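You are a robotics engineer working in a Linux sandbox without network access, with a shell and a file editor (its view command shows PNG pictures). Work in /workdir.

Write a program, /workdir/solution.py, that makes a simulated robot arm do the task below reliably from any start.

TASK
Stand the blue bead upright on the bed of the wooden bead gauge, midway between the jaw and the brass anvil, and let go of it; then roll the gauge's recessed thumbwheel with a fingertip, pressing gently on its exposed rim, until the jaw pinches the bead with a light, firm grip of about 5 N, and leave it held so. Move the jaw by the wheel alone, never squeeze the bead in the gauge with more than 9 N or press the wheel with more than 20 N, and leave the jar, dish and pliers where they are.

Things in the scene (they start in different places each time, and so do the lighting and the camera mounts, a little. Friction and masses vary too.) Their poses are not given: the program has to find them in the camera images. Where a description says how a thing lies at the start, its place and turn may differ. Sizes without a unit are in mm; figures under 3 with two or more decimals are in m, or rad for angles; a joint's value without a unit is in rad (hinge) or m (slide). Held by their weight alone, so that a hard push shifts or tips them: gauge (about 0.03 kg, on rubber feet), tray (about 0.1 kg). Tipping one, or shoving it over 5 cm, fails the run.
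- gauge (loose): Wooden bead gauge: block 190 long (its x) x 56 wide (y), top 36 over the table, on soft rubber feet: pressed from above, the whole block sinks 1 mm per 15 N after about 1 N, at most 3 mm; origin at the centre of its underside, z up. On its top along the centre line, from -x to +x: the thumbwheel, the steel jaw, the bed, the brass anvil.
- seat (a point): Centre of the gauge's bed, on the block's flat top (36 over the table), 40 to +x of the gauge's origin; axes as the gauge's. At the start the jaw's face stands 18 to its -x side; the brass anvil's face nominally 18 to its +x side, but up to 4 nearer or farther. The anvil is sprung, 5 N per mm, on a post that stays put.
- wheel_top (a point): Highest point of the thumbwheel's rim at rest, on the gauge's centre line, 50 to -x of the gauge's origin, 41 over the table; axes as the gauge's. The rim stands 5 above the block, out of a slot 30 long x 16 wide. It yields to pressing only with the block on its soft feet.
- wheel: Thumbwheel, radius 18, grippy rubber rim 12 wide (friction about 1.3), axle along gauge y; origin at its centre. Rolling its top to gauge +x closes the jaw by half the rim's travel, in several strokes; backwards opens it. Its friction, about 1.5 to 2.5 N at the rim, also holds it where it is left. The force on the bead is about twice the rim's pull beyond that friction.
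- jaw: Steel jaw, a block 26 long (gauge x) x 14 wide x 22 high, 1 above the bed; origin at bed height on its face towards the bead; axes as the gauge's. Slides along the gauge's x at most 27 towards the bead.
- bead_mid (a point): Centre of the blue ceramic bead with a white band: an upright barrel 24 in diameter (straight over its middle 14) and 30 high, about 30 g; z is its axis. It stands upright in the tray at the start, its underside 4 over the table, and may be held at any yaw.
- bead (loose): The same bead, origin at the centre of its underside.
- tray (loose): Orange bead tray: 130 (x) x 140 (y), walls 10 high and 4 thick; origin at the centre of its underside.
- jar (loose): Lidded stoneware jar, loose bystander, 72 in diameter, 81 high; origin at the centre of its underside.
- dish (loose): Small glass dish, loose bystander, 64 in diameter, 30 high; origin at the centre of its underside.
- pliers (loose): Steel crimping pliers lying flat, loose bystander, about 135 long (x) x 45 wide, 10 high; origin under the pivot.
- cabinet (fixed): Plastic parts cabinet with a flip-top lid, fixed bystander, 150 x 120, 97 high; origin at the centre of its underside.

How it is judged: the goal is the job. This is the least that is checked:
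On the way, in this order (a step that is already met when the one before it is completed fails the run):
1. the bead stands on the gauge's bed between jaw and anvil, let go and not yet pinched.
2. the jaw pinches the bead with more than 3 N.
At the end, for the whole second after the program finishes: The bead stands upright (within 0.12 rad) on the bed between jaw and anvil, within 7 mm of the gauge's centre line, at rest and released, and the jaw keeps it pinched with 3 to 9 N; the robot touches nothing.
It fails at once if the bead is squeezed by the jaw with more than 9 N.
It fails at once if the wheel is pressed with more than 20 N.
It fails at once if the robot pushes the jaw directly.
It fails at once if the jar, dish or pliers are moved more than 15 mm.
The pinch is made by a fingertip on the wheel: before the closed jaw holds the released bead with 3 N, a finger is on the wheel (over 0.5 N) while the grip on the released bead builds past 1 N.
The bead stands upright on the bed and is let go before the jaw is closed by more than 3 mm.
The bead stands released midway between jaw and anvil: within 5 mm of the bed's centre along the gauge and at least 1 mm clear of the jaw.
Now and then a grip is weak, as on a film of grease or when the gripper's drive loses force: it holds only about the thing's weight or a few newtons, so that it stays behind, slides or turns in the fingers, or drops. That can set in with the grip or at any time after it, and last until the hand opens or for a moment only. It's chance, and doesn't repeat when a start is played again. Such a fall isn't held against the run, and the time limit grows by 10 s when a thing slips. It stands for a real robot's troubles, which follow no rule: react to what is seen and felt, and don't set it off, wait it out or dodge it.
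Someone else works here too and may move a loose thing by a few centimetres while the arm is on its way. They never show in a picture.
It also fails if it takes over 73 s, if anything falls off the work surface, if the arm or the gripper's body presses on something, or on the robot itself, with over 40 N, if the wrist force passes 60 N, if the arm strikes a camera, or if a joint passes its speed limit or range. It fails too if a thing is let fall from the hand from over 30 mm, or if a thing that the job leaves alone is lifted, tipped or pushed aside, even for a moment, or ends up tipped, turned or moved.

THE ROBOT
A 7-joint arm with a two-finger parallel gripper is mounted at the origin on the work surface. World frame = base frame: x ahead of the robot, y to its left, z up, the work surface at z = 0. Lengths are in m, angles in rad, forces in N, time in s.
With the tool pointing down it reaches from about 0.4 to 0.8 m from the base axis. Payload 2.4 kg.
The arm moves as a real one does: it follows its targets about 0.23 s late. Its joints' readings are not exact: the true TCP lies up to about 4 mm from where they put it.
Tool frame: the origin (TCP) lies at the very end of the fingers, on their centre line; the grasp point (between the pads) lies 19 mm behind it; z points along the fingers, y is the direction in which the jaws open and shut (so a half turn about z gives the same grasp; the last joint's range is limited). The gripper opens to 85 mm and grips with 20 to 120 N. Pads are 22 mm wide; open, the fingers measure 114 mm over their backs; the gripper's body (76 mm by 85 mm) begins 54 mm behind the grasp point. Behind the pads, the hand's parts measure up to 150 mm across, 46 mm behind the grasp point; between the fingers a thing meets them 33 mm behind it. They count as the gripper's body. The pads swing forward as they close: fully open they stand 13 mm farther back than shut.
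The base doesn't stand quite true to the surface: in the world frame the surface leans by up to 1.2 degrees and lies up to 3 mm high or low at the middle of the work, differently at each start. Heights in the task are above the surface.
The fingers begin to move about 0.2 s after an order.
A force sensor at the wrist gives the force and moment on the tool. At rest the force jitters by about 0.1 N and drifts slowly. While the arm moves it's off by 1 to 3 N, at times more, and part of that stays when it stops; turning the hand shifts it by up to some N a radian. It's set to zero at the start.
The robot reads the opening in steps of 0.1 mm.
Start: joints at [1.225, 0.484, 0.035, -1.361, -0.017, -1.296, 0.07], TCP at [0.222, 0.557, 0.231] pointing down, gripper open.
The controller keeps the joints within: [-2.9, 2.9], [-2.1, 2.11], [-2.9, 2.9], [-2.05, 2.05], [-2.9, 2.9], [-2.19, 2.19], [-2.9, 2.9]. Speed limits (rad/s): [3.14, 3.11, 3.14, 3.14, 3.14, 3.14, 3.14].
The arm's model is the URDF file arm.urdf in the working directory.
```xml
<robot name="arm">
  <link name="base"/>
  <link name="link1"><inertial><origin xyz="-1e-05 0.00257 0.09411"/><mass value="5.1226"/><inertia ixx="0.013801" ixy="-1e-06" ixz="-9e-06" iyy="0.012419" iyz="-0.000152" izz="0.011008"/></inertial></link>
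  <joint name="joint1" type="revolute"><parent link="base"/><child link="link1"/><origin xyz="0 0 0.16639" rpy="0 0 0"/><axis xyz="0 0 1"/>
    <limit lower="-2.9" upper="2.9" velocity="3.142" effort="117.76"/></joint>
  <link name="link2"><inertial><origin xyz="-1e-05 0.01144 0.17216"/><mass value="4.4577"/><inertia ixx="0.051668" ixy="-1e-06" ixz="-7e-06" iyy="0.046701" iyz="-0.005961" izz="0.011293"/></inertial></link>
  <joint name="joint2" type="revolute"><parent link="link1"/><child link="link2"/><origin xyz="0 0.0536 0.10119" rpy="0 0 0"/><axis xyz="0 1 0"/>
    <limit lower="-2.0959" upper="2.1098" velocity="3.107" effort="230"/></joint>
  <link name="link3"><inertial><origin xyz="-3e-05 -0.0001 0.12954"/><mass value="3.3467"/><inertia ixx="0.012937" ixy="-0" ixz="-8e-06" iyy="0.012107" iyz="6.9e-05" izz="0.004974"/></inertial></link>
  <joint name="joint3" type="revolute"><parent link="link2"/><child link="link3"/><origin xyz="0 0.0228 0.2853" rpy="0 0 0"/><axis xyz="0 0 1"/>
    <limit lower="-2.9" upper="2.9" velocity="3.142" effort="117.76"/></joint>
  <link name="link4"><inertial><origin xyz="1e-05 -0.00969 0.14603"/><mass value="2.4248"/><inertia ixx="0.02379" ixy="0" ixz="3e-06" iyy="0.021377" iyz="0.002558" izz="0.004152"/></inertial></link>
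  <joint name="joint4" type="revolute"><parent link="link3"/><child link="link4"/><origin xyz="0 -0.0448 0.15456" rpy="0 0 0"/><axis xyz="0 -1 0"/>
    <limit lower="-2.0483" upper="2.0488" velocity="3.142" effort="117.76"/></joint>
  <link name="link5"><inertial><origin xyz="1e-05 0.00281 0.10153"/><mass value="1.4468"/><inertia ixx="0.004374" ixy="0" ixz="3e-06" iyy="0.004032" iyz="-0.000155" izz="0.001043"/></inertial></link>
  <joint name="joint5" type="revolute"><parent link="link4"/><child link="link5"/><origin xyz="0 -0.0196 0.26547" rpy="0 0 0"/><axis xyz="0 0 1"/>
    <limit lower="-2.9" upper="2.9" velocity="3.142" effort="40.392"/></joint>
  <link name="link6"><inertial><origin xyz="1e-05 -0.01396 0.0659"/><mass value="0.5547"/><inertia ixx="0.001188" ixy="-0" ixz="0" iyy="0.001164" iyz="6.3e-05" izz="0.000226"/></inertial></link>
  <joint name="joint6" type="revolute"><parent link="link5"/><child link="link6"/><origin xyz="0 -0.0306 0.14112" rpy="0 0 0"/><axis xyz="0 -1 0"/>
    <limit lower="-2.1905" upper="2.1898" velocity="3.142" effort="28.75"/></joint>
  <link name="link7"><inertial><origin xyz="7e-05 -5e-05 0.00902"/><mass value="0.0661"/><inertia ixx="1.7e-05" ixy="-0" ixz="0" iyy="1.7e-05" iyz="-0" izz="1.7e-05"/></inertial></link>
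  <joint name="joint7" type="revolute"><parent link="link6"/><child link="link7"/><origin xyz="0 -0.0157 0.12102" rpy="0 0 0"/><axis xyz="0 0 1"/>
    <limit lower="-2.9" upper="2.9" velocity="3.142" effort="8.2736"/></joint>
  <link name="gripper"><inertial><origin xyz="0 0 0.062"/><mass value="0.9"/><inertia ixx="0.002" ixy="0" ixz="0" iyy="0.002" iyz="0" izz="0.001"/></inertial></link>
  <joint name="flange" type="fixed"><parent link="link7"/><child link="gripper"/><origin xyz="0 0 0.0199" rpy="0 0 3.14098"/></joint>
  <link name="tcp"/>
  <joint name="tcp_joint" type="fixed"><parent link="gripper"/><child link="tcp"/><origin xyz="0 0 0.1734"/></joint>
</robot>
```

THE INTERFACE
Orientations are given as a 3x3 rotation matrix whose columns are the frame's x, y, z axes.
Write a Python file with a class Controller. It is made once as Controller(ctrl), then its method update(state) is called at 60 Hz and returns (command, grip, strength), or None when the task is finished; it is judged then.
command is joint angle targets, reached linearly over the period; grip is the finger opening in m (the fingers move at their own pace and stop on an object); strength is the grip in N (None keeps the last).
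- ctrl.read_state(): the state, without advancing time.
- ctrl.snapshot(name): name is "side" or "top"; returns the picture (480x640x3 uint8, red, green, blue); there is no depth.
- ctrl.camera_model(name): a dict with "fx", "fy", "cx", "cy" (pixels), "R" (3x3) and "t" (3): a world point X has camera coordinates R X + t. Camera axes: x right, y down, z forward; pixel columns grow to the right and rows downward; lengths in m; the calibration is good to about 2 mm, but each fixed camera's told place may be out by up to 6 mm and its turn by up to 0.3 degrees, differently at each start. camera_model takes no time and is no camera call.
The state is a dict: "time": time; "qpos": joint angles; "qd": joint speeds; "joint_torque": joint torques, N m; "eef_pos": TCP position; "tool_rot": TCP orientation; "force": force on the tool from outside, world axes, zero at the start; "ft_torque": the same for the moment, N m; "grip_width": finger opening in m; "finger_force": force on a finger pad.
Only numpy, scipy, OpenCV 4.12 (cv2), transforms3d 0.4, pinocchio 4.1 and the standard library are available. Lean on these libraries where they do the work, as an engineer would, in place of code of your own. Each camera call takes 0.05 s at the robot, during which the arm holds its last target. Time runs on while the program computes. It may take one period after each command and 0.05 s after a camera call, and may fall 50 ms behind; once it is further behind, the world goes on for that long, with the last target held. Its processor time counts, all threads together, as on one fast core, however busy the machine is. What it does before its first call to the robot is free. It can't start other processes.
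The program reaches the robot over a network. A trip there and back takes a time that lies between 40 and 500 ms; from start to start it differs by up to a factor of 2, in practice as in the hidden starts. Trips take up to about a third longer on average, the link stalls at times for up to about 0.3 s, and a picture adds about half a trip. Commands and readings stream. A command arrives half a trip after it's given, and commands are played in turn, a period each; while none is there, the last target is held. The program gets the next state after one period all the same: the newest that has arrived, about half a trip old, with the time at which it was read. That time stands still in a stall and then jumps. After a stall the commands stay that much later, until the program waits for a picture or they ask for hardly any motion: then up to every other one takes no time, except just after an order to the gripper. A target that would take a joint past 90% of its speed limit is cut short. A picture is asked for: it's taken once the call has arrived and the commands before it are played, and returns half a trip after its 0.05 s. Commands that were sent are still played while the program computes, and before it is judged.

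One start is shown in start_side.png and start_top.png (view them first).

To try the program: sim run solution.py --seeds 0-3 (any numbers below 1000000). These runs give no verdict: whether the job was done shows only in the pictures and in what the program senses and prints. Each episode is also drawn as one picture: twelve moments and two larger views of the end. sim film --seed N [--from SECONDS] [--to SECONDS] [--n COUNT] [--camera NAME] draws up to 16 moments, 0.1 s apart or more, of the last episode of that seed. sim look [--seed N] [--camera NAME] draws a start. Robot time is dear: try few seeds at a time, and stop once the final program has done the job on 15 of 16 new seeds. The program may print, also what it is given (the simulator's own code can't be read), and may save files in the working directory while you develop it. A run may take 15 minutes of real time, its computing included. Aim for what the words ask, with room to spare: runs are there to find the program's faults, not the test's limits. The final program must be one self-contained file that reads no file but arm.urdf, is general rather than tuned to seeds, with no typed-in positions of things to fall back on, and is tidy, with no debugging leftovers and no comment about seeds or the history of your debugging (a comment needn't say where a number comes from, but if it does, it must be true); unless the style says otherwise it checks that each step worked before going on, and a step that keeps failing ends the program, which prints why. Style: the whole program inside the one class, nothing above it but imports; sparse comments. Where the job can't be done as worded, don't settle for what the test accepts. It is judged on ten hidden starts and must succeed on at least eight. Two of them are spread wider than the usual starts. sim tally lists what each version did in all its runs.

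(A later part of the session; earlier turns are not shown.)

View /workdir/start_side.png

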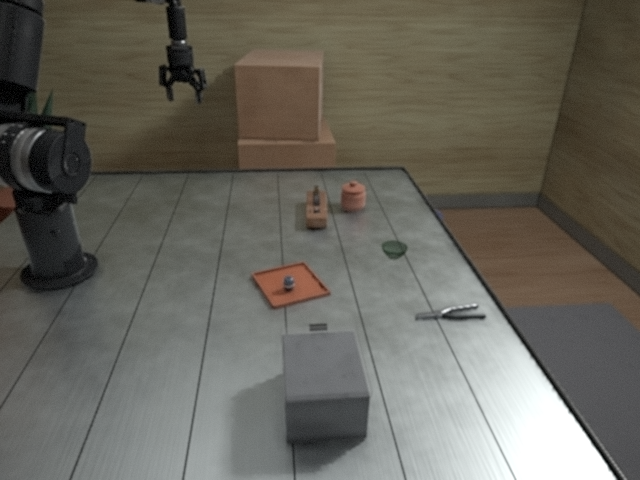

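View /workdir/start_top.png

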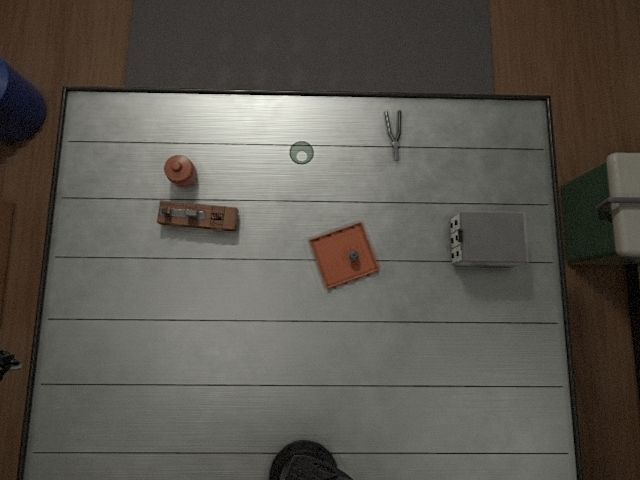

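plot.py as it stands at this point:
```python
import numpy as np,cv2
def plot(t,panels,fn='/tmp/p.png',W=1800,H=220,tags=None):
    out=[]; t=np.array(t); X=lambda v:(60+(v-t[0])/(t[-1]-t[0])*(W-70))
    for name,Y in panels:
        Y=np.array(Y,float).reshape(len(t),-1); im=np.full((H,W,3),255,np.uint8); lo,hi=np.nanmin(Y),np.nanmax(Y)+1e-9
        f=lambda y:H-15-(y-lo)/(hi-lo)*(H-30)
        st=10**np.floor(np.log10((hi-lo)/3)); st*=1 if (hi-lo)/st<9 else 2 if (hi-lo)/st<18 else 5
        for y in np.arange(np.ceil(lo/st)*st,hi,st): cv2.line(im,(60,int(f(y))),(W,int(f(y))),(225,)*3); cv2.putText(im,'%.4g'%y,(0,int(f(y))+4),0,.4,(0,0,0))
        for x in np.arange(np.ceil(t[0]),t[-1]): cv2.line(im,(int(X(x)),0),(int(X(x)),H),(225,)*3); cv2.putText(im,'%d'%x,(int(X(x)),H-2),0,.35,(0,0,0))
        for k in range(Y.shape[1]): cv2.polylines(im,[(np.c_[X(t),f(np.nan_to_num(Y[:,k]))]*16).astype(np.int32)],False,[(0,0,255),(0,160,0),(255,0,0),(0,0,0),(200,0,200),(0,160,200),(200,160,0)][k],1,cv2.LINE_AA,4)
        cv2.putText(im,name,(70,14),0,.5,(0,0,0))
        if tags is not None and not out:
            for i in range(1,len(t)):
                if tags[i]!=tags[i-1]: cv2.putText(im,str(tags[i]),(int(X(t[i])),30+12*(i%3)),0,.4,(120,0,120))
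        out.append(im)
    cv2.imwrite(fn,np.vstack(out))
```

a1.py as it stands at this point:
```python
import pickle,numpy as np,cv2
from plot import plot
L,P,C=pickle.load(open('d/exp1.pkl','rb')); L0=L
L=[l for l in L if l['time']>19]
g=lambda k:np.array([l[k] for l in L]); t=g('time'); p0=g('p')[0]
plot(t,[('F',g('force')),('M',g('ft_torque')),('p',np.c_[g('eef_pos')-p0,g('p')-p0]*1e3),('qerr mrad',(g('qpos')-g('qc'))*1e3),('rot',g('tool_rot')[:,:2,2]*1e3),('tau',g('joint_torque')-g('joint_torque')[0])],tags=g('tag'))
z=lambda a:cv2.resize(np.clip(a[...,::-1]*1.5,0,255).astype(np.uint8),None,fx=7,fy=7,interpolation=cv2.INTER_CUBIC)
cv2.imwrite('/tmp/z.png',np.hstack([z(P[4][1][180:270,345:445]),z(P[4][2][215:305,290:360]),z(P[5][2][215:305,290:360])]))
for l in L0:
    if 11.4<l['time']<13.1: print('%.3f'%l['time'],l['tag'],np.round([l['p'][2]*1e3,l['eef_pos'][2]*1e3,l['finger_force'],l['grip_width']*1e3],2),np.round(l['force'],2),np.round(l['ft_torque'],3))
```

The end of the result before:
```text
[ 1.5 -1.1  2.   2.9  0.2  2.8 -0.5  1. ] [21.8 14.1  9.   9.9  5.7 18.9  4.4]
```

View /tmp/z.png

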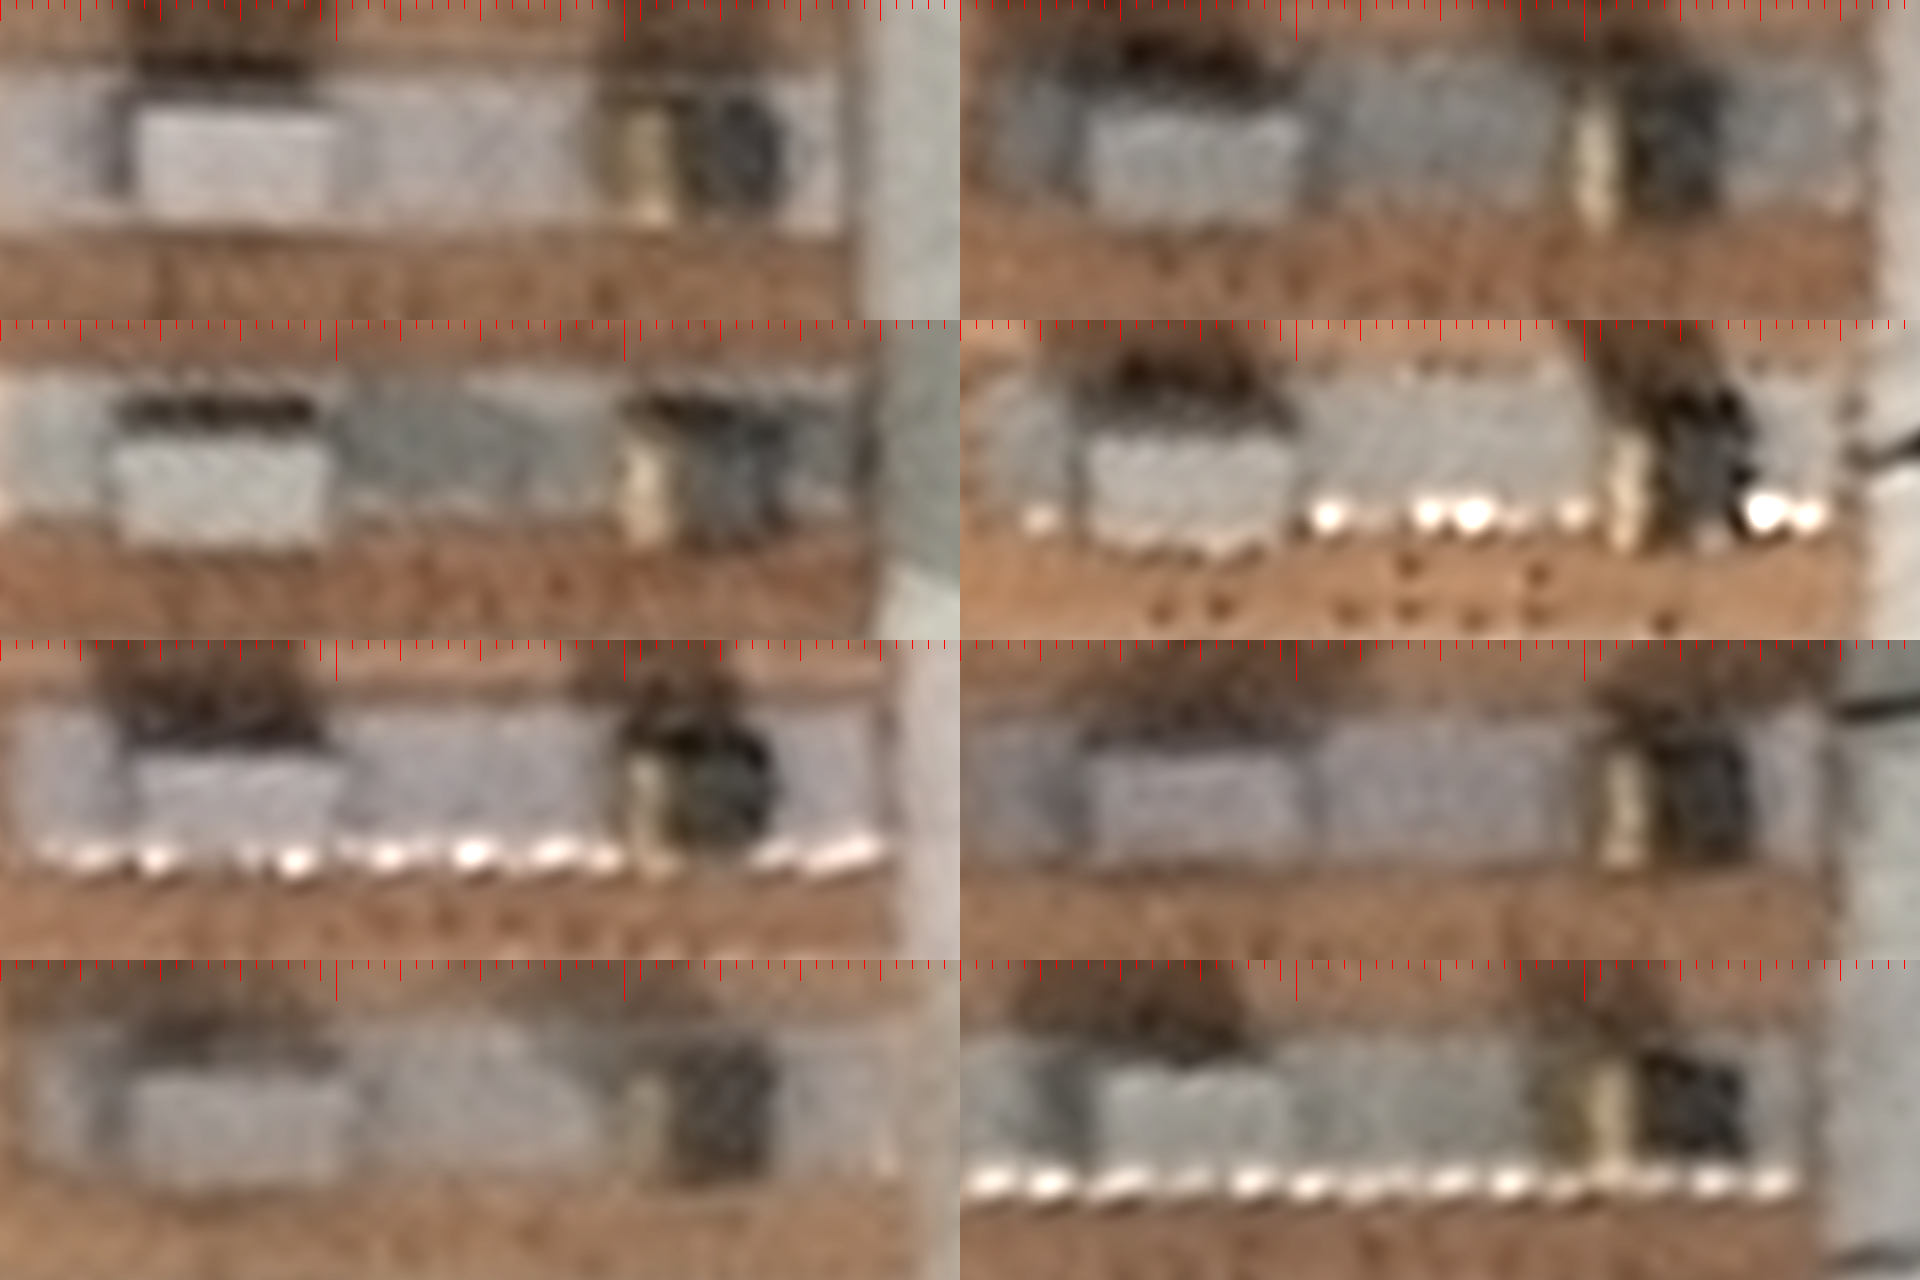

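```bash
cd /workdir; cat > solution.py <<'E'
import itertools
from collections import deque

import cv2
import numpy as np
import pinocchio as pin
from scipy.optimize import approx_fprime, least_squares


class Controller:
    """Stands the bead in the gauge and pinches it by rolling the thumbwheel."""

    class Failure(Exception):
        pass

    DT = 1 / 60
    UP = np.array([0.0, 0.0, 1.0])
    LUMA = np.array([0.299, 0.587, 0.114])
    MOVING_JOINTS = [0, 1, 3, 4, 5, 6]
    TRAVEL_Z = 0.105
    BED_Z, SEAT_X, WHEEL_X, RIM_RISE = 0.036, 0.040, -0.050, 0.005
    TRAY_Z, BEAD_RADIUS, BEAD_HALF = 0.004, 0.012, 0.015
    OPEN, SIGHT_WIDTH = 0.046, 0.024
    PRESS, PINCH = 9.0, 5.0
    HALF_STROKE = 0.007

    def __init__(self, ctrl):
        self.ctrl = ctrl
        self.model = pin.buildModelFromUrdf("arm.urdf")
        self.data = self.model.createData()
        self.tcp = self.model.getFrameId("tcp")
        self.cameras = {name: ctrl.camera_model(name) for name in ("top", "side")}
        self.shift = {name: np.zeros(2) for name in self.cameras}
        self.forces = deque(maxlen=20)
        self.grip, self.strength = self.SIGHT_WIDTH, 50.0
        self.task = self.run()

    def update(self, state):
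        self.state = state
        self.forces.append(np.array(state["force"]))
        try:
            next(self.task)
        except StopIteration:
            return None
        return self.q, self.grip, self.strength

    # Motion

    def solve(self, p, R, q):
        q = q.copy()
        for _ in range(30):
            pin.framesForwardKinematics(self.model, self.data, q)
            pose = self.data.oMf[self.tcp]
            error = np.r_[p - pose.translation, pin.log3(R @ pose.rotation.T)]
            if np.abs(error).max() < 1e-6:
                return q if np.all(np.abs(q) < self.model.upperPositionLimit - 0.03) else None
            J = pin.computeFrameJacobian(self.model, self.data, q, self.tcp, pin.LOCAL_WORLD_ALIGNED)
            step = np.linalg.lstsq(J[:, self.MOVING_JOINTS], error, rcond=None)[0]
            q[self.MOVING_JOINTS] += step / max(1.0, np.abs(step).max() / 0.3)
        return None

    def command(self, p, R=None):
        R = self.R if R is None else R
        q = self.solve(p, R, self.q)
        if q is None:
            raise self.Failure(f"cannot reach {np.round(p, 3)}")
        self.q, self.p, self.R = q, np.array(p), R

    def move(self, p, R=None, speed=0.45):
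        p0, R0 = self.p, self.R
        turn = pin.log3((R0 if R is None else R) @ R0.T)
        length = np.linalg.norm(p - p0)
        duration = max(0.2 + length / speed, 2.2 * np.sqrt(length), 0.2 + 1.1 * np.linalg.norm(turn))
        for u in np.linspace(0, 1, int(duration / self.DT) + 1)[1:]:
            s = u**3 * (10 - 15 * u + 6 * u**2)
            self.command(p0 + s * (p - p0), pin.exp3(s * turn) @ R0)
            yield

    def wait(self, seconds, until=lambda: False):
        end = self.state["time"] + seconds
        while self.state["time"] < end and not until():
            yield

    def settle(self, tolerance=0.0007):
        yield from self.wait(1.5, lambda: np.linalg.norm(self.here() - self.p) < tolerance)

    def rise(self):
        yield from self.move(np.r_[self.p[:2], max(self.p[2], self.TRAVEL_Z)])

    def set_opening(self, width):
        self.grip = width
        yield from self.wait(1.5, lambda: abs(self.state["grip_width"] - width) < 0.001)

    def here(self):
        return np.array(self.state["eef_pos"])

    def force(self, samples):
        return np.mean(list(self.forces)[-samples:], axis=0)

    def creep(self, direction, speed):
        """One period's step, withheld while the target is too far ahead of the arm's last report."""
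        room = 0.4 * speed + 0.0003 - (self.p - self.here()) @ direction
        return direction * np.clip(room, 0, speed * self.DT)

    def feel_down(self, lowest, speed, threshold, zero):
        """Returns the TCP's height at contact, or None."""
        while self.here()[2] > lowest:
            if self.force(2)[2] - zero[2] > threshold:
                return self.here()[2]
            self.command(self.p + self.creep(-self.UP, speed))
            yield
        return None

    def rest_force(self):
        yield from self.settle()
        yield from self.wait(0.15)
        return self.force(9)

    def pointing_down(self, x):
        return np.c_[x, np.cross(x, self.UP), -self.UP]

    @staticmethod
    def tip_setback(width):
        return 0.0567 - np.sqrt(0.057**2 - (width / 2 - 0.006) ** 2)

    # Cameras and shape models

    def eye(self, name):
        camera = self.cameras[name]
        return -np.array(camera["R"]).T @ camera["t"]

    def project(self, name, points):
        camera = self.cameras[name]
        c = points @ np.array(camera["R"]).T + camera["t"]
        return c[..., :2] / c[..., 2:] * [camera["fx"], camera["fy"]] + [camera["cx"], camera["cy"]] + self.shift[name]

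    def unproject(self, pixels, z):
        camera, eye = self.cameras["top"], self.eye("top")
        xy = (pixels - self.shift["top"] - [camera["cx"], camera["cy"]]) / [camera["fx"], camera["fy"]]
        rays = np.insert(xy, 2, 1.0, axis=-1) @ camera["R"]
        return eye + rays * (z - eye[2]) / rays[..., 2:]

    @staticmethod
    def box(x, y, z):
        return np.array(list(itertools.product(x, y, z))) / 1000

    def gauge_shapes(self, gauge):
        x, y, yaw, anvil, jaw = gauge
        a, j, box = 58 + 1000 * anvil, 22 + 1000 * jaw, self.box
        shapes = [
            box((-95, 95), (-28, 28), (3, 36)), box((-95, 95), (-28, 28), [36]),
            box((-65, -35), (-8, 8), [36]), box((-18, 93), (-10, 10), [36]),
            box((j - 26, j), (-7, 7), (37, 59)), box((j - 26, j), (-7, 7), [59]),
            box((a + 6, a + 19), (-9, 9), (36, 53)), box((a, a + 5), (-9, 9), (36, 58)),
            box((a + 6, a + 19), (-9, 9), [53]), box((a, a + 5), (-9, 9), [58]),
        ]
        return [s @ pin.exp3(yaw * self.UP).T + [x, y, self.table_z] for s in shapes]

    def bead_shapes(self, name, centre, axis):
        """Far end, white band, near end and hole."""
        axis = axis * np.copysign(1, axis @ (self.eye(name) - centre))
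        angles = np.linspace(0, 2 * np.pi, 14, endpoint=False)
        circle = np.c_[np.cos(angles), np.sin(angles)] @ np.linalg.svd(axis[None])[2][1:]
        slices = [[(-15, 8), (-12, 10.5), (-7, 12), (-2.5, 12)], [(-2.5, 12), (2.5, 12)],
                  [(2.5, 12), (7, 12), (12, 10.5), (15, 8)], [(15, 3)]]
        return [centre + np.vstack([h * axis + r * circle for h, r in rings]) / 1000 for rings in slices]

    def hand_shapes(self, name, state, bead=None):
        """Back and pad of the far finger, the bead if held, then pad and back of the near finger."""
        p, R = np.array(state["eef_pos"]), np.array(state["tool_rot"])
        half, near = 500 * state["grip_width"], np.copysign(1, R[:, 1] @ (self.eye(name) - p))
        spans = near * np.array([(-half - 14.5, -half - 7.5), (-half - 7.5, -half), (half, half + 7.5), (half + 7.5, half + 14.5)])
        fingers = [self.box((-11, 11), span, (-37.5, 0)) @ R.T + p for span in spans]
        held = [] if bead is None else self.bead_shapes(name, p + R @ bead[0], R @ bead[1])
        return fingers[:2] + held + fingers[2:]

    def window(self, name, points, margin):
        pixels = self.project(name, points)
        low = np.clip(np.floor(pixels.min(axis=0)) - margin, 0, [636, 476]).astype(int)
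        high = np.clip(np.ceil(pixels.max(axis=0)) + margin, 4, [640, 480]).astype(int)
        return np.s_[low[1]:high[1], low[0]:high[0]]

    def coverage(self, name, shapes, window, shift=(0, 0)):
        """Each pixel's share of the background and of each convex shape, later shapes in front."""
        rows, columns = np.mgrid[window]
        pixels = np.stack([columns.ravel(), rows.ravel()])
        free, layers = np.ones(rows.size), []
        for shape in shapes[::-1]:
            hull = cv2.convexHull((self.project(name, shape) + shift).astype(np.float32))[:, 0].astype(float)
            edges = np.roll(hull, -1, axis=0) - hull
            normals = edges[:, ::-1] * [1, -1] / np.linalg.norm(edges, axis=1)[:, None]
            distance = (normals @ pixels - (normals * hull).sum(axis=1)[:, None]).max(axis=0)
            layers.append(np.clip(0.5 - distance, 0, 1) * free)
            free = free - layers[-1]
        return np.stack([free] + layers[::-1], axis=-1).reshape(*rows.shape, -1)

    def misfit(self, patch, coverage, luma_weight, mask=None):
        """What is left of the patch once every layer is given its best hue and brightness."""
        mask = np.ones(patch.shape[:2], bool) if mask is None else mask
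        luma = (patch @ self.LUMA)[..., None]
        parts = []
        # Hue is blurred more than brightness in these pictures, but is hardly changed by shadows.
        for basis, blur, seen, weight in ((coverage * luma, 1.95, patch[..., ::2] - luma, 1.0), (coverage, 0.7, luma, luma_weight)):
            A, y = cv2.GaussianBlur(basis, (0, 0), blur)[mask], seen[mask]
            colours = np.linalg.solve(A.T @ A + 1e-6 * np.eye(A.shape[1]), A.T @ y)
            parts.append(weight * (y - A @ colours).ravel())
        return np.concatenate(parts)

    @staticmethod
    def fit(residual, start, unit):
        def scaled(x):
            return residual(start + x * unit)
        result = least_squares(scaled, np.zeros(len(start)), jac=lambda x: approx_fprime(x, scaled, 0.1),
                               loss="soft_l1", f_scale=3.0, ftol=1e-3, max_nfev=12)
        return start + result.x * unit, np.sqrt(np.mean(result.fun**2))

    # Perception

    def redness(self, image):
        """Log of red over blue, zero on the bare table and outside the work area."""
        area = np.zeros(image.shape[:2], np.uint8)
        corners = np.array([[0.15, -0.52, 0], [0.87, -0.52, 0], [0.87, 0.52, 0], [0.15, 0.52, 0]])
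        cv2.fillConvexPoly(area, self.project("top", corners).astype(np.int32), 1)
        ratio = np.log((image[..., 0] + 8.0) / (image[..., 2] + 8.0))
        return (ratio - np.median(ratio[area > 0][::7])) * area

    def find_gauge(self, image, bead=None):
        """Returns x, y, yaw and the anvil's and jaw's offsets from their nominal places."""
        redness = self.redness(image)
        for level in (0.25, 0.18, 0.33):
            for outline in cv2.findContours((redness > level).astype(np.uint8), cv2.RETR_LIST, cv2.CHAIN_APPROX_NONE)[0]:
                points = self.unproject(outline[:, 0], self.table_z + self.BED_Z)[:, :2]
                centre, (w, h), angle = cv2.minAreaRect(points.astype(np.float32))
                if not (0.17 < max(w, h) < 0.215 and 0.044 < min(w, h) < 0.08):
                    continue
                yaw = np.radians(angle + (90 if w < h else 0))
                starts = [np.array([*centre, yaw + turn, 0, 0]) for turn in (0, np.pi)]
                window = self.window("top", self.gauge_shapes(starts[0])[0], 5)
                extra = [] if bead is None else self.bead_shapes("top", bead, self.UP)

                def residual(gauge):
                    return self.misfit(image[window], self.coverage("top", self.gauge_shapes(gauge) + extra, window), 0.25)

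                start = min(starts, key=lambda gauge: np.abs(residual(gauge)).sum())
                gauge, error = self.fit(residual, start, np.array([1, 1, 10, 1, 1]) / 1000)
                self.note("gauge", gauge, error)
                if error < 5:
                    return gauge
        return None

    def on_gauge(self, x, z=0.0):
        return np.r_[self.gauge[:2], z] + x * self.gauge_axis()

    def gauge_axis(self):
        return np.array([np.cos(self.gauge[2]), np.sin(self.gauge[2]), 0])

    def find_bead(self, image, seated=False):
        """Returns the bead's centre and axis."""
        redness = cv2.GaussianBlur(self.redness(image), (0, 0), 1.0)
        row, column = np.unravel_index(redness.argmin(), redness.shape)
        self.note("blue", redness.min())
        if redness.min() > -0.12:
            return None
        z = self.table_z + self.BEAD_HALF + (self.BED_Z if seated else self.TRAY_Z)
        start = self.unproject(np.array([column, row]), z + 0.005)[:2]
        window = self.window("top", np.r_[start, z][None], 10)
        below = self.gauge_shapes(self.gauge) if seated else []

        def residual(xy):
            shapes = below + self.bead_shapes("top", np.r_[xy, z], self.UP)
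            return self.misfit(image[window], self.coverage("top", shapes, window), 0.1)

        xy, error = self.fit(residual, start, 0.001)
        self.note("bead", xy, error)
        return np.r_[xy, z], self.UP

    def sight_hand(self, name, image, state, bead=None):
        """Corrects the camera's model by where it sees the fingertips. Returns the match's quality."""
        self.shift[name] = np.zeros(2)
        p, R = np.array(state["eef_pos"]), np.array(state["tool_rot"])
        shapes = self.hand_shapes(name, state, bead)
        region = self.box((-11, 11), (-36, 36), (-14, 10)) @ R.T + p
        window = self.window(name, region, 1)
        mask = self.coverage(name, [region], window)[..., 1] > 0.3
        greys = np.array([1, 0.2, 0.7] + ([] if bead is None else [0.4, 0.8, 0.4, 0.3]) + [0.7, 0.2])
        template = cv2.GaussianBlur(self.coverage(name, shapes, window) @ greys, (0, 0), 0.7)
        reach = 8
        around = image[self.window(name, region, 1 + reach)] @ self.LUMA
        match = cv2.matchTemplate(around.astype(np.float32), template.astype(np.float32), cv2.TM_CCOEFF_NORMED, mask=mask.astype(np.float32))
        _, quality, _, best = cv2.minMaxLoc(match)
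        self.shift[name] = np.array(best, float) - reach
        window = self.window(name, region, 1)
        shift, error = self.fit(lambda s: self.misfit(image[window], self.coverage(name, shapes, window, s), 1.0, mask), np.zeros(2), 0.5)
        self.shift[name] += shift
        self.note("hand", name, self.shift[name], quality, error)
        return quality

    def viewpoints(self, target, distances):
        """Poses beside the target that show the fingertips to the top camera on a plain background, best first."""
        radial = np.r_[target[:2], 0] / np.linalg.norm(target[:2])
        tangent = np.cross(self.UP, radial)
        poses = []
        for along, out in itertools.product(distances, (-0.04, -0.02, 0, 0.02, 0.04, 0.07)):
            pixel = self.project("top", target + along * tangent + out * radial)
            p = self.unproject(pixel, self.TRAVEL_Z)
            ray = self.eye("top") - p
            ray /= np.linalg.norm(ray)
            y = np.cross(np.cross(self.UP, p), ray)
            y /= np.linalg.norm(y)
            z = -(ray + np.cross(ray, y)) / np.sqrt(2)
            clutter = cv2.getRectSubPix(self.scene, (23, 23), tuple(pixel)).std(axis=(0, 1)).mean()
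            poses.append((clutter + 40 * np.hypot(along, out), p, np.c_[np.cross(y, z), y, z]))
        poses.sort(key=lambda pose: pose[0])
        return ((p, R) for _, p, R in poses if self.solve(p, R, self.q) is not None)

    def look(self, target, distances, bead=None):
        """Returns a top picture of the target's surroundings, with the camera calibrated there."""
        yield from self.rise()
        for p, R in itertools.islice(self.viewpoints(target, distances), 0, 9, 4):
            yield from self.move(p, R)
            yield from self.settle(0.0015)
            image = self.ctrl.snapshot("top")
            state = self.ctrl.read_state()
            self.note("side", self.ctrl.snapshot("side"))
            if self.sight_hand("top", image, state, bead) > 0.6:
                return image
        raise self.Failure("the fingertips cannot be made out in the top picture")

    def note(self, *values):
        pass

    # The job

    def pick(self, centre):
        R = self.pointing_down(self.gauge_axis())
        self.grip = self.OPEN
        yield from self.move(centre + 0.055 * self.UP, R)
        yield from self.move(centre - 0.005 * self.UP)
        zero = yield from self.rest_force()
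        z = yield from self.feel_down(centre[2] - 0.032, 0.008, 1.5, zero)
        if z is None:
            raise self.Failure("no floor under the bead")
        floor = z + self.tip_setback(self.OPEN)
        self.table_z = floor - self.TRAY_Z
        self.command(np.r_[self.p[:2], floor + 0.005])
        yield from self.wait(0.15)
        self.grip = 0.0
        yield from self.wait(1.5, lambda: self.state["finger_force"] > 15 and self.state["grip_width"] < 0.03)
        yield from self.settle()
        self.note("grasp", floor, self.state["grip_width"])
        return np.array([0, 0, self.here()[2] - floor - self.BEAD_HALF]), self.UP

    def place(self, held):
        R = self.pointing_down(self.gauge_axis())
        target = self.on_gauge(self.SEAT_X + self.gauge[3] / 2, self.table_z + self.BED_Z + self.BEAD_HALF) - R @ held[0]
        yield from self.move(target + 0.036 * self.UP, R)
        zero = yield from self.rest_force()
        self.note("pics", self.ctrl.snapshot("side"))
        z = yield from self.feel_down(target[2] + 0.014, 0.018, 2.5, zero)
        if z is None:
            z = yield from self.feel_down(target[2] - 0.014, 0.008, 1.5, zero)
        if z is None:
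            raise self.Failure("no bed under the bead")
        self.note("bed", z - target[2], self.here())
        self.table_z += z - target[2]
        self.command(np.r_[self.p[:2], z])
        yield from self.set_opening(0.04)
        yield from self.rise()

    def stroke(self, length, speed, friction):
        axis = self.gauge_axis()
        start = self.on_gauge(self.WHEEL_X - length / 2, self.rim_z + self.clearance)
        yield from self.move(start)
        zero = yield from self.rest_force()
        self.note("tag", "touch")
        z = yield from self.feel_down(self.rim_z - 0.0045, 0.004, 1.0, zero)
        if z is None:
            raise self.Failure("no wheel under the fingertip")
        self.note("rim", z - self.rim_z)
        self.rim_z, self.clearance = z, 0.0015
        self.command(np.r_[self.p[:2], z - 0.0012])
        yield from self.wait(0.4)

        def press():
            return self.UP * np.clip(0.0002 * (self.force(4)[2] - zero[2] - self.PRESS), -0.001, 0.002) * self.DT

        def pull(samples):
            return (zero - self.force(samples)) @ axis

        self.note("tag", "roll")
        pulls, pinched = [], False
        while (self.here() - start) @ axis < length - 0.0005 and not pinched:
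            step = self.creep(axis, speed) if (self.p - start) @ axis < length else 0
            self.command(self.p + step + press())
            yield
            if (self.here() - start) @ axis > 0.002:
                pulls.append(pull(1))
            pinched = friction is not None and pull(6) > friction + 1.5
        self.note("tag", "hold")
        yield from self.wait(0.8 if pinched else 0.1)
        self.note("stroke", length, np.median(pulls), pull(15), pinched)
        self.note("tag", "lift")
        yield from self.move(np.r_[self.p[:2], self.rim_z + 0.003])
        yield from self.wait(1, lambda: self.force(3)[2] - zero[2] < 1)
        return np.median(pulls), pinched

    def pinch(self):
        self.grip = 0.0
        self.rim_z, self.clearance = self.table_z + self.BED_Z + self.RIM_RISE, 0.004
        yield from self.move(self.on_gauge(self.WHEEL_X, self.TRAVEL_Z), self.pointing_down(self.gauge_axis()))
        free = 2 * (0.012 + self.gauge[3]) - self.HALF_STROKE
        count = int(np.ceil(free / (2 * self.HALF_STROKE)))
        friction = None
        for _ in range(count):
            friction, pinched = yield from self.stroke(free / count, 0.006, friction)
        for _ in range(3):
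            _, pinched = yield from self.stroke(2 * self.HALF_STROKE, 0.002, friction)
            if pinched:
                break
        yield from self.stroke(0.002, 0.0007, friction + 0.8)

    def job(self):
        self.table_z = 0.0
        self.scene = self.ctrl.snapshot("top")
        self.gauge = self.find_gauge(self.scene)
        centre, axis = self.find_bead(self.scene)
        image = yield from self.look(centre, (0.045, 0.06, 0.08, 0.1))
        centre, axis = self.find_bead(image)
        held = yield from self.pick(centre)
        image = yield from self.look(self.on_gauge(0.095, self.BED_Z), (0.04, 0.055, 0.07), held)
        self.gauge = self.find_gauge(image)
        yield from self.place(held)
        self.grip = self.SIGHT_WIDTH
        image = yield from self.look(self.on_gauge(0.095, self.BED_Z), (0.04, 0.055, 0.07))
        centre, axis = self.find_bead(image, True)
        self.gauge = self.find_gauge(image, centre)
        d = centre - self.on_gauge(self.SEAT_X + self.gauge[3] / 2)
        self.note("off", d @ self.gauge_axis(), d @ np.cross(self.UP, self.gauge_axis()))
        yield from self.pinch()
        self.grip = self.SIGHT_WIDTH
        image = yield from self.look(self.on_gauge(0.095, self.BED_Z), (0.04, 0.055, 0.07))

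    def run(self):
        self.q, self.p, self.R = (np.array(self.state[key]) for key in ("qpos", "eef_pos", "tool_rot"))
        try:
            yield from self.job()
        except self.Failure as failure:
            print("Giving up:", failure)
E
cat > wrap.txt <<'E'

import pickle, time, os, traceback
Base=Controller
class Controller(Base):
    def __init__(s,ctrl):
        s.L=[];s.P=[];s.N=[];s.tag=''
        class W:
            def snapshot(w,n):
                im=ctrl.snapshot(n); s.P.append((n,im,ctrl.read_state(),dict(s.shift))); return im
            def read_state(w): return ctrl.read_state()
            def camera_model(w,n): return ctrl.camera_model(n)
        super().__init__(W())
    def note(s,*v):
        if v[0]=='tag': s.tag=v[1]; return
        if v[0] in('side','pics'): return
        s.N.append((s.state['time'],v)); print('%.1f'%s.state['time'],*[np.round(x,4) if not isinstance(x,(str,bool,type(None))) else x for x in v])
    def update(s,st):
        try: r=super().update(st)
        except Exception: traceback.print_exc(); print(traceback.format_exc()); r=None
        s.L.append(dict(st,p=s.p.copy(),tag=s.tag,gc=s.grip))
        if r is None or (st['time']>72 and len(s.L)%30==0):
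            n='d/r_%d.pkl'%(abs(s.eye('top')[0])*1e7%1e5); print(n)
            pickle.dump((s.L,s.P,s.cameras,s.N),open(n,'wb'))
        return r
E
cat solution.py wrap.txt > dev.py
cat > t1.py <<'E'
import pickle,numpy as np,glob,time
from solution import Controller
class F:
    def __init__(s,c): s.c=c
    def camera_model(s,n): return s.c[n]
def mk(C):
    c=Controller(F(C)); c.table_z=0; c.note=lambda *v:print('  ',*[np.round(x,4) if not isinstance(x,(str,bool,type(None))) else x for x in v]); return c
if __name__=='__main__':
    for f in sorted(glob.glob('d/g_*.pkl')):
        d=pickle.load(open(f,'rb')); c=mk({k:d[k][0] for k in d}); im=d['top'][1][0]; t=time.time()
        c.gauge=c.find_gauge(im); b=c.find_bead(im)[0]; c.scene=im; c.q=np.array([1.225,.484,.035,-1.361,-.017,-1.296,.07]); print(time.time()-t)
        for T,D in((b,(.045,.06,.08,.1)),(c.on_gauge(.095,.036),(.04,.055,.07))):
            V=list(c.viewpoints(T,D)); print(len(V),np.round(V[0][0]-T,3),np.round(c.solve(*V[0],c.q),2))
    L,P,C=pickle.load(open('d/exp1.pkl','rb')); c=mk(C)
    c.sight_hand('top',P[4][1],P[4][3],(np.array([0,0,-.011]),c.UP)); c.sight_hand('side',P[4][2],P[4][3],(np.array([0,0,-.011]),c.UP)); c.sight_hand('side',P[5][2],P[5][3],(np.array([0,0,-.011]),c.UP))
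E
OMP_NUM_THREADS=1 python3 t1.py
```

```text
   gauge [ 4.5940e-01  2.0750e-01  1.6292e+00  8.0000e-04 -0.0000e+00] 2.3757
   blue -0.131
   bead [ 0.6089 -0.2432] 1.0475
0.2879042625427246
24 [-0.02   0.114  0.086] [ 0.17  0.73  0.04 -1.68 -0.93 -1.17 -0.47]
13 [-0.028  0.01   0.069] [ 1.    0.49  0.04 -1.98 -0.86 -0.9  -0.47]
   gauge [ 0.5692 -0.2252  1.2238 -0.0013 -0.    ] 2.7698
   blue -0.1659
   bead [0.5701 0.0996] 0.9374
0.3152008056640625
24 [-0.025  0.03   0.086] [ 0.61  0.6   0.04 -1.83 -0.87 -1.03 -0.5 ]
18 [-0.023  0.06   0.069] [ 0.27  0.69  0.04 -1.73 -0.92 -1.14 -0.47]
   gauge [ 5.9340e-01  1.8650e-01  1.8843e+00  1.2000e-03 -3.0000e-04] 2.1004
   blue -0.1794
   bead [ 0.5362 -0.1941] 1.5921
0.24755072593688965
24 [0.018 0.1   0.086] [ 0.25  0.69  0.04 -1.76 -0.92 -1.19 -0.45]
18 [-0.008  0.058  0.069] [ 0.86  0.68  0.04 -1.66 -0.91 -0.97 -0.53]
   gauge [ 6.1160e-01 -1.4150e-01  1.2757e+00  2.7000e-03 -6.0000e-04] 3.3905
   blue -0.2206
   bead [0.4759 0.2705] 0.9595
0.38260579109191895
17 [-0.025  0.074  0.086] [ 0.99  0.53  0.04 -1.91 -0.91 -0.88 -0.44]
18 [0.023 0.062 0.069] [ 0.36  0.77  0.04 -1.57 -0.94 -1.09 -0.5 ]
   gauge [ 5.3520e-01 -5.5400e-02  1.2741e+00 -0.0000e+00  1.0000e-04] 2.7556
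   blue -0.1702
   bead [0.5858 0.2702] 1.002
0.23072075843811035
24 [-0.014  0.06   0.086] [ 0.83  0.69  0.04 -1.63 -0.89 -0.96 -0.55]
18 [0.004 0.034 0.069] [ 0.5   0.64  0.04 -1.77 -0.86 -1.09 -0.53]
   gauge [ 4.8970e-01  7.7900e-02  1.4147e+00  2.1000e-03 -2.0000e-04] 2.1346
   blue -0.1267
   bead [ 0.6194 -0.256 ] 1.4974
0.1924152374267578
24 [-0.022  0.06   0.086] [ 0.07  0.78  0.04 -1.6  -0.96 -1.2  -0.46]
15 [0.013 0.034 0.069] [ 0.74  0.57  0.04 -1.86 -0.86 -0.98 -0.5 ]
   gauge [ 5.4310e-01 -1.6480e-01  1.4835e+00 -3.0000e-04  2.0000e-04] 2.3585
   blue -0.0718
Traceback (most recent call last):
  File "/workdir/t1.py", line 11, in <module>
    c.gauge=c.find_gauge(im); b=c.find_bead(im)[0]; c.scene=im; c.q=np.array([1.225,.484,.035,-1.361,-.017,-1.296,.07]); print(time.time()-t)
                                ~~~~~~~~~~~~~~~^^^
TypeError: 'NoneType' object is not subscriptable
```

```bash
cd /workdir; cat > v4.py <<'E'
from t1 import *; import cv2
L,P,C=pickle.load(open('d/exp1.pkl','rb'))
S=[({k:d[k][0] for k in d},d['top'][1][0]) for d in [pickle.load(open(f,'rb')) for f in sorted(glob.glob('d/g_*.pkl'))]]+[(C,P[k][1]) for k in(1,4,5)]
rows=[]
for C,im in S:
    c=mk(C); f=im.astype('f'); G=lambda a,s:cv2.GaussianBlur(a,(0,0),s)
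    Y=G(f@c.LUMA.astype('f'),2.2)+8; ch=f[...,2]-f[...,0]; ch=ch-np.median((ch/Y)[120:360,120:520])*Y
    b=(2.5*G(ch,1.2)-1.5*G(ch,2.5))/Y*(c.redness(im)!=0)
    rows.append(np.clip(128+b[100:440,70:570]*300,0,255).astype(np.uint8)); o=[]
    for k in range(3):
        r,q=np.unravel_index(b.argmax(),b.shape); o.append((int(q),int(r),round(float(b.max()),2),int(Y[r,q]))); cv2.circle(b,(int(q),int(r)),10,0,-1)
    print(o)
rows.append(rows[0]*0)
cv2.imwrite('/tmp/z.png',np.vstack([np.hstack(rows[i:i+4]) for i in range(0,12,4)]))
E
python3 v4.py
```

View /tmp/z.png

```text
[(405, 212, 0.47, 76), (187, 270, 0.09, 65), (379, 198, 0.04, 116)]
[(269, 234, 0.49, 77), (373, 225, 0.12, 61), (404, 237, 0.1, 70)]
[(388, 243, 0.49, 82), (198, 248, 0.12, 62), (232, 234, 0.07, 104)]
[(202, 256, 0.49, 82), (350, 208, 0.08, 78), (382, 223, 0.05, 90)]
[(196, 240, 0.49, 72), (298, 247, 0.1, 72), (332, 256, 0.09, 97)]
[(407, 210, 0.45, 80), (241, 262, 0.06, 62), (277, 266, 0.06, 79)]
[(249, 256, 0.31, 80), (378, 251, 0.04, 81), (343, 248, 0.04, 73)]
[(402, 248, 0.49, 79), (181, 263, 0.07, 63), (422, 264, 0.04, 108)]
[(269, 234, 0.45, 81), (248, 220, 0.19, 25), (282, 227, 0.18, 35)]
[(386, 225, 0.47, 52), (369, 222, 0.22, 19), (330, 192, 0.13, 23)]
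[(311, 341, 0.21, 17), (241, 321, 0.13, 15), (407, 223, 0.12, 25)]
```

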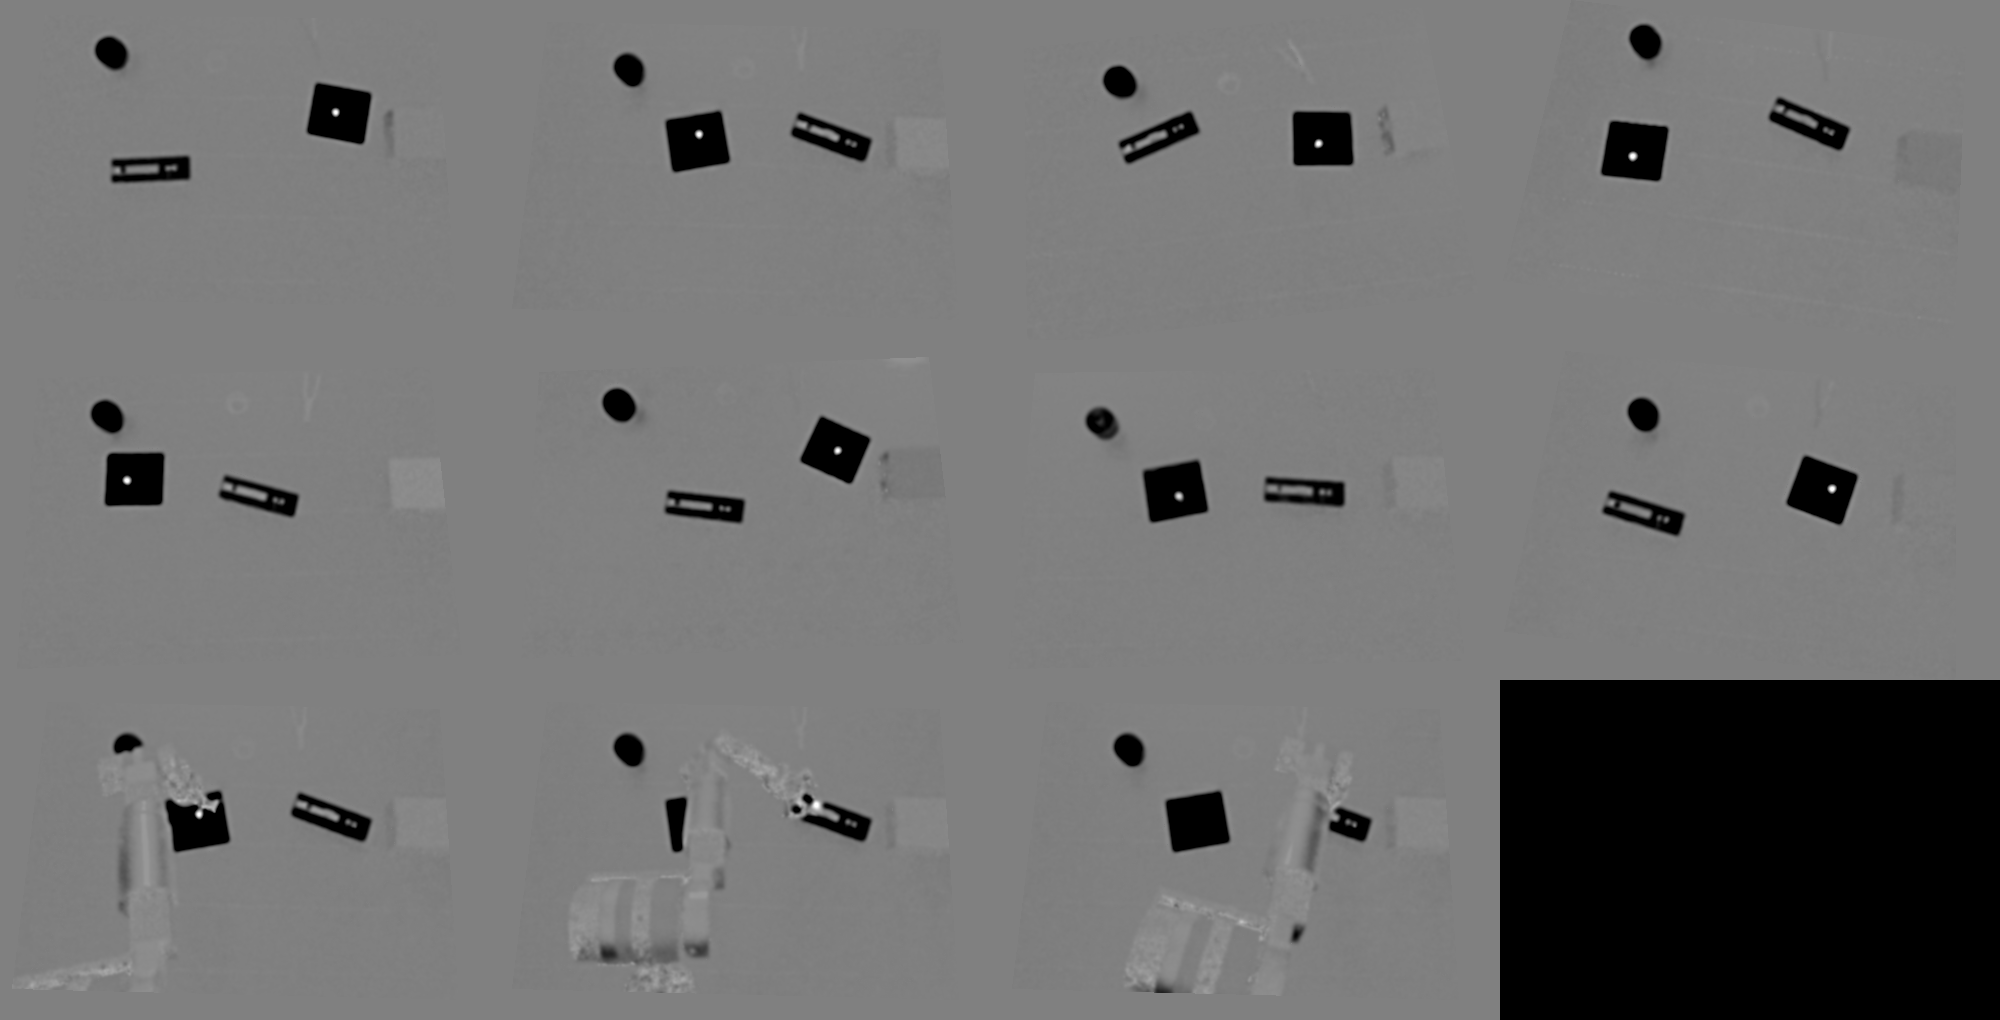

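```bash
cd /workdir; python3 - <<'E'
s=open('solution.py').read()
a=s.index('    def redness'); b=s.index('    def find_gauge')
s=s[:a]+'''    def work_area(self):
        area = np.zeros((480, 640), np.uint8)
        corners = np.array([[0.15, -0.52, 0], [0.87, -0.52, 0], [0.87, 0.52, 0], [0.15, 0.52, 0]])
        return cv2.fillConvexPoly(area, self.project("top", corners).astype(np.int32), 1) > 0

    def redness(self, image):
        area = self.work_area()
        ratio = np.log((image[..., 0] + 8.0) / (image[..., 2] + 8.0))
        return (ratio - np.median(ratio[area][::7])) * area

    def blueness(self, image):
        area, image = self.work_area(), image.astype(np.float32)
        luma = cv2.GaussianBlur(cv2.cvtColor(image, cv2.COLOR_RGB2GRAY), (0, 0), 2.2)
        blue = image[..., 2] - image[..., 0]
        blue -= luma * np.median((blue / (luma + 1))[area][::7])
        sharp = 2.5 * cv2.GaussianBlur(blue, (0, 0), 1.2) - 1.5 * cv2.GaussianBlur(blue, (0, 0), 2.5)
        return sharp / (luma + 40) * area

'''+s[b:]
s=s.replace('''        redness = cv2.GaussianBlur(self.redness(image), (0, 0), 1.0)
        row, column = np.unravel_index(redness.argmin(), redness.shape)
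        self.note("blue", redness.min())
        if redness.min() > -0.12:
''','''        _, blue, _, pixel = cv2.minMaxLoc(self.blueness(image))
        self.note("blue", blue)
        if blue < 0.14:
''').replace('np.array([column, row])','np.array(pixel)')
open('solution.py','w').write(s)
E
OMP_NUM_THREADS=1 python3 t1.py | tail -16; cat solution.py wrap.txt > dev.py; sim run dev.py --seeds 0
cat > a2.py <<'E'
import pickle,numpy as np,cv2,sys
from plot import plot
L,P,C,N=pickle.load(open(sys.argv[1],'rb'))
G=[v[1] for t,v in N if v[0]=='gauge']
t0=float(sys.argv[2]) if len(sys.argv)>2 else min(l['time'] for l in L if l['tag'])-1; t1=float(sys.argv[3]) if len(sys.argv)>3 else max(l['time'] for l in L if l['tag']=='hold')+1.5
G=([v[1] for t,v in N if v[0]=='gauge' and t<t0+1] or G)[-1]
L=[l for l in L if t0<l['time']<t1]; g=lambda k:np.array([l[k] for l in L]); t=g('time')
a=G[2]; R=np.array([[np.cos(a),-np.sin(a),0],[np.sin(a),np.cos(a),0],[0,0,1]]); o=np.r_[G[:2],0]-.05*R[:,0]
F=(g('force')-g('force')[55:62].mean(0))@R; M=(g('ft_torque')-g('ft_torque')[55:62].mean(0))@R; p=(g('eef_pos')-o)@R*1e3; c=(g('p')-o)@R*1e3
plot(t,[('pull F, M/0.17',np.c_[-F[:,0],M[:,1]/.17]),('Fy Fz ff',np.c_[F[:,1:],np.minimum(g('finger_force'),20)]),('x xc y yc',np.c_[p[:,0],c[:,0],p[:,1],c[:,1]]),('z zc',np.minimum(np.c_[p[:,2],c[:,2]],p[:,2].min()+6))],tags=g('tag'),H=320)
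E
```

```text
15 [0.013 0.034 0.069] [ 0.74  0.57  0.04 -1.86 -0.86 -0.98 -0.5 ]
   gauge [ 5.4310e-01 -1.6480e-01  1.4835e+00 -3.0000e-04  2.0000e-04] 2.3585
   blue 0.2186
   bead [0.5382 0.1381] 0.9667
0.20853424072265625
24 [-0.025  0.027  0.086] [ 0.7   0.56  0.04 -1.88 -0.85 -1.02 -0.5 ]
18 [-0.006  0.053  0.069] [ 0.38  0.63  0.04 -1.82 -0.88 -1.13 -0.47]
   gauge [4.5380e-01 2.3290e-01 1.3753e+00 1.2000e-03 3.0000e-04] 2.5541
   blue 0.3511
   bead [ 0.5608 -0.2116] 1.1305
0.3982970714569092
24 [-0.022  0.057  0.086] [ 0.14  0.67  0.04 -1.79 -0.94 -1.16 -0.4 ]
15 [-0.039  0.019  0.069] [ 1.03  0.52  0.04 -1.95 -0.93 -0.88 -0.4 ]
   hand top [-2.4083  0.1929] 0.5423 15.743
   hand side [-1.3609  1.8426] 0.5432 10.9645
   hand side [-1.5011  1.3041] 0.689 9.6376
seed 0: stopped at 73.00 s: out of time (73.0 s, 0.81 s of it while the program computed)
  peaks (forces smoothed over 0.04 s; joint_speed as a share of its limit): {'wrist_N': 10.5, 'joint_speed': 0.61}
  printed:
    0.0 gauge [ 0.5693 -0.2252  1.2223 -0.0015 -0.    ] 2.777
    0.0 blue 0.3396
    0.0 bead [0.5701 0.0997] 0.9435
    2.6 hand top [-1.5096 -0.0068] 0.8224 7.6449
    2.6 blue 0.3357
    2.6 bead [0.5703 0.096 ] 1.0222
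    7.3 grasp 0.0078 0.022
    9.4 hand top [-0.7501 -0.0728] 0.85 11.137
    9.4 gauge [ 5.6830e-01 -2.2660e-01  1.2225e+00 -1.4000e-03 -4.0000e-04] 2.9525
    15.2 bed -0.003 [ 0.5817 -0.1896  0.0413]
    17.8 hand top [-1.5915 -0.2805] 0.8256 11.9051
    17.8 blue 0.325
    17.8 bead [ 0.582 -0.191] 1.1959
    17.8 gauge [ 5.6830e-01 -2.2890e-01  1.2241e+00 -1.0000e-03  3.0000e-04] 3.0251
    17.8 off 0.0009 0.0
    22.4 rim -0.0011
    d/r_29100.pkl
    d/r_29100.pkl
seed 0 drawn, picture: /workdir/pics/film_10_0.png
1 run
```

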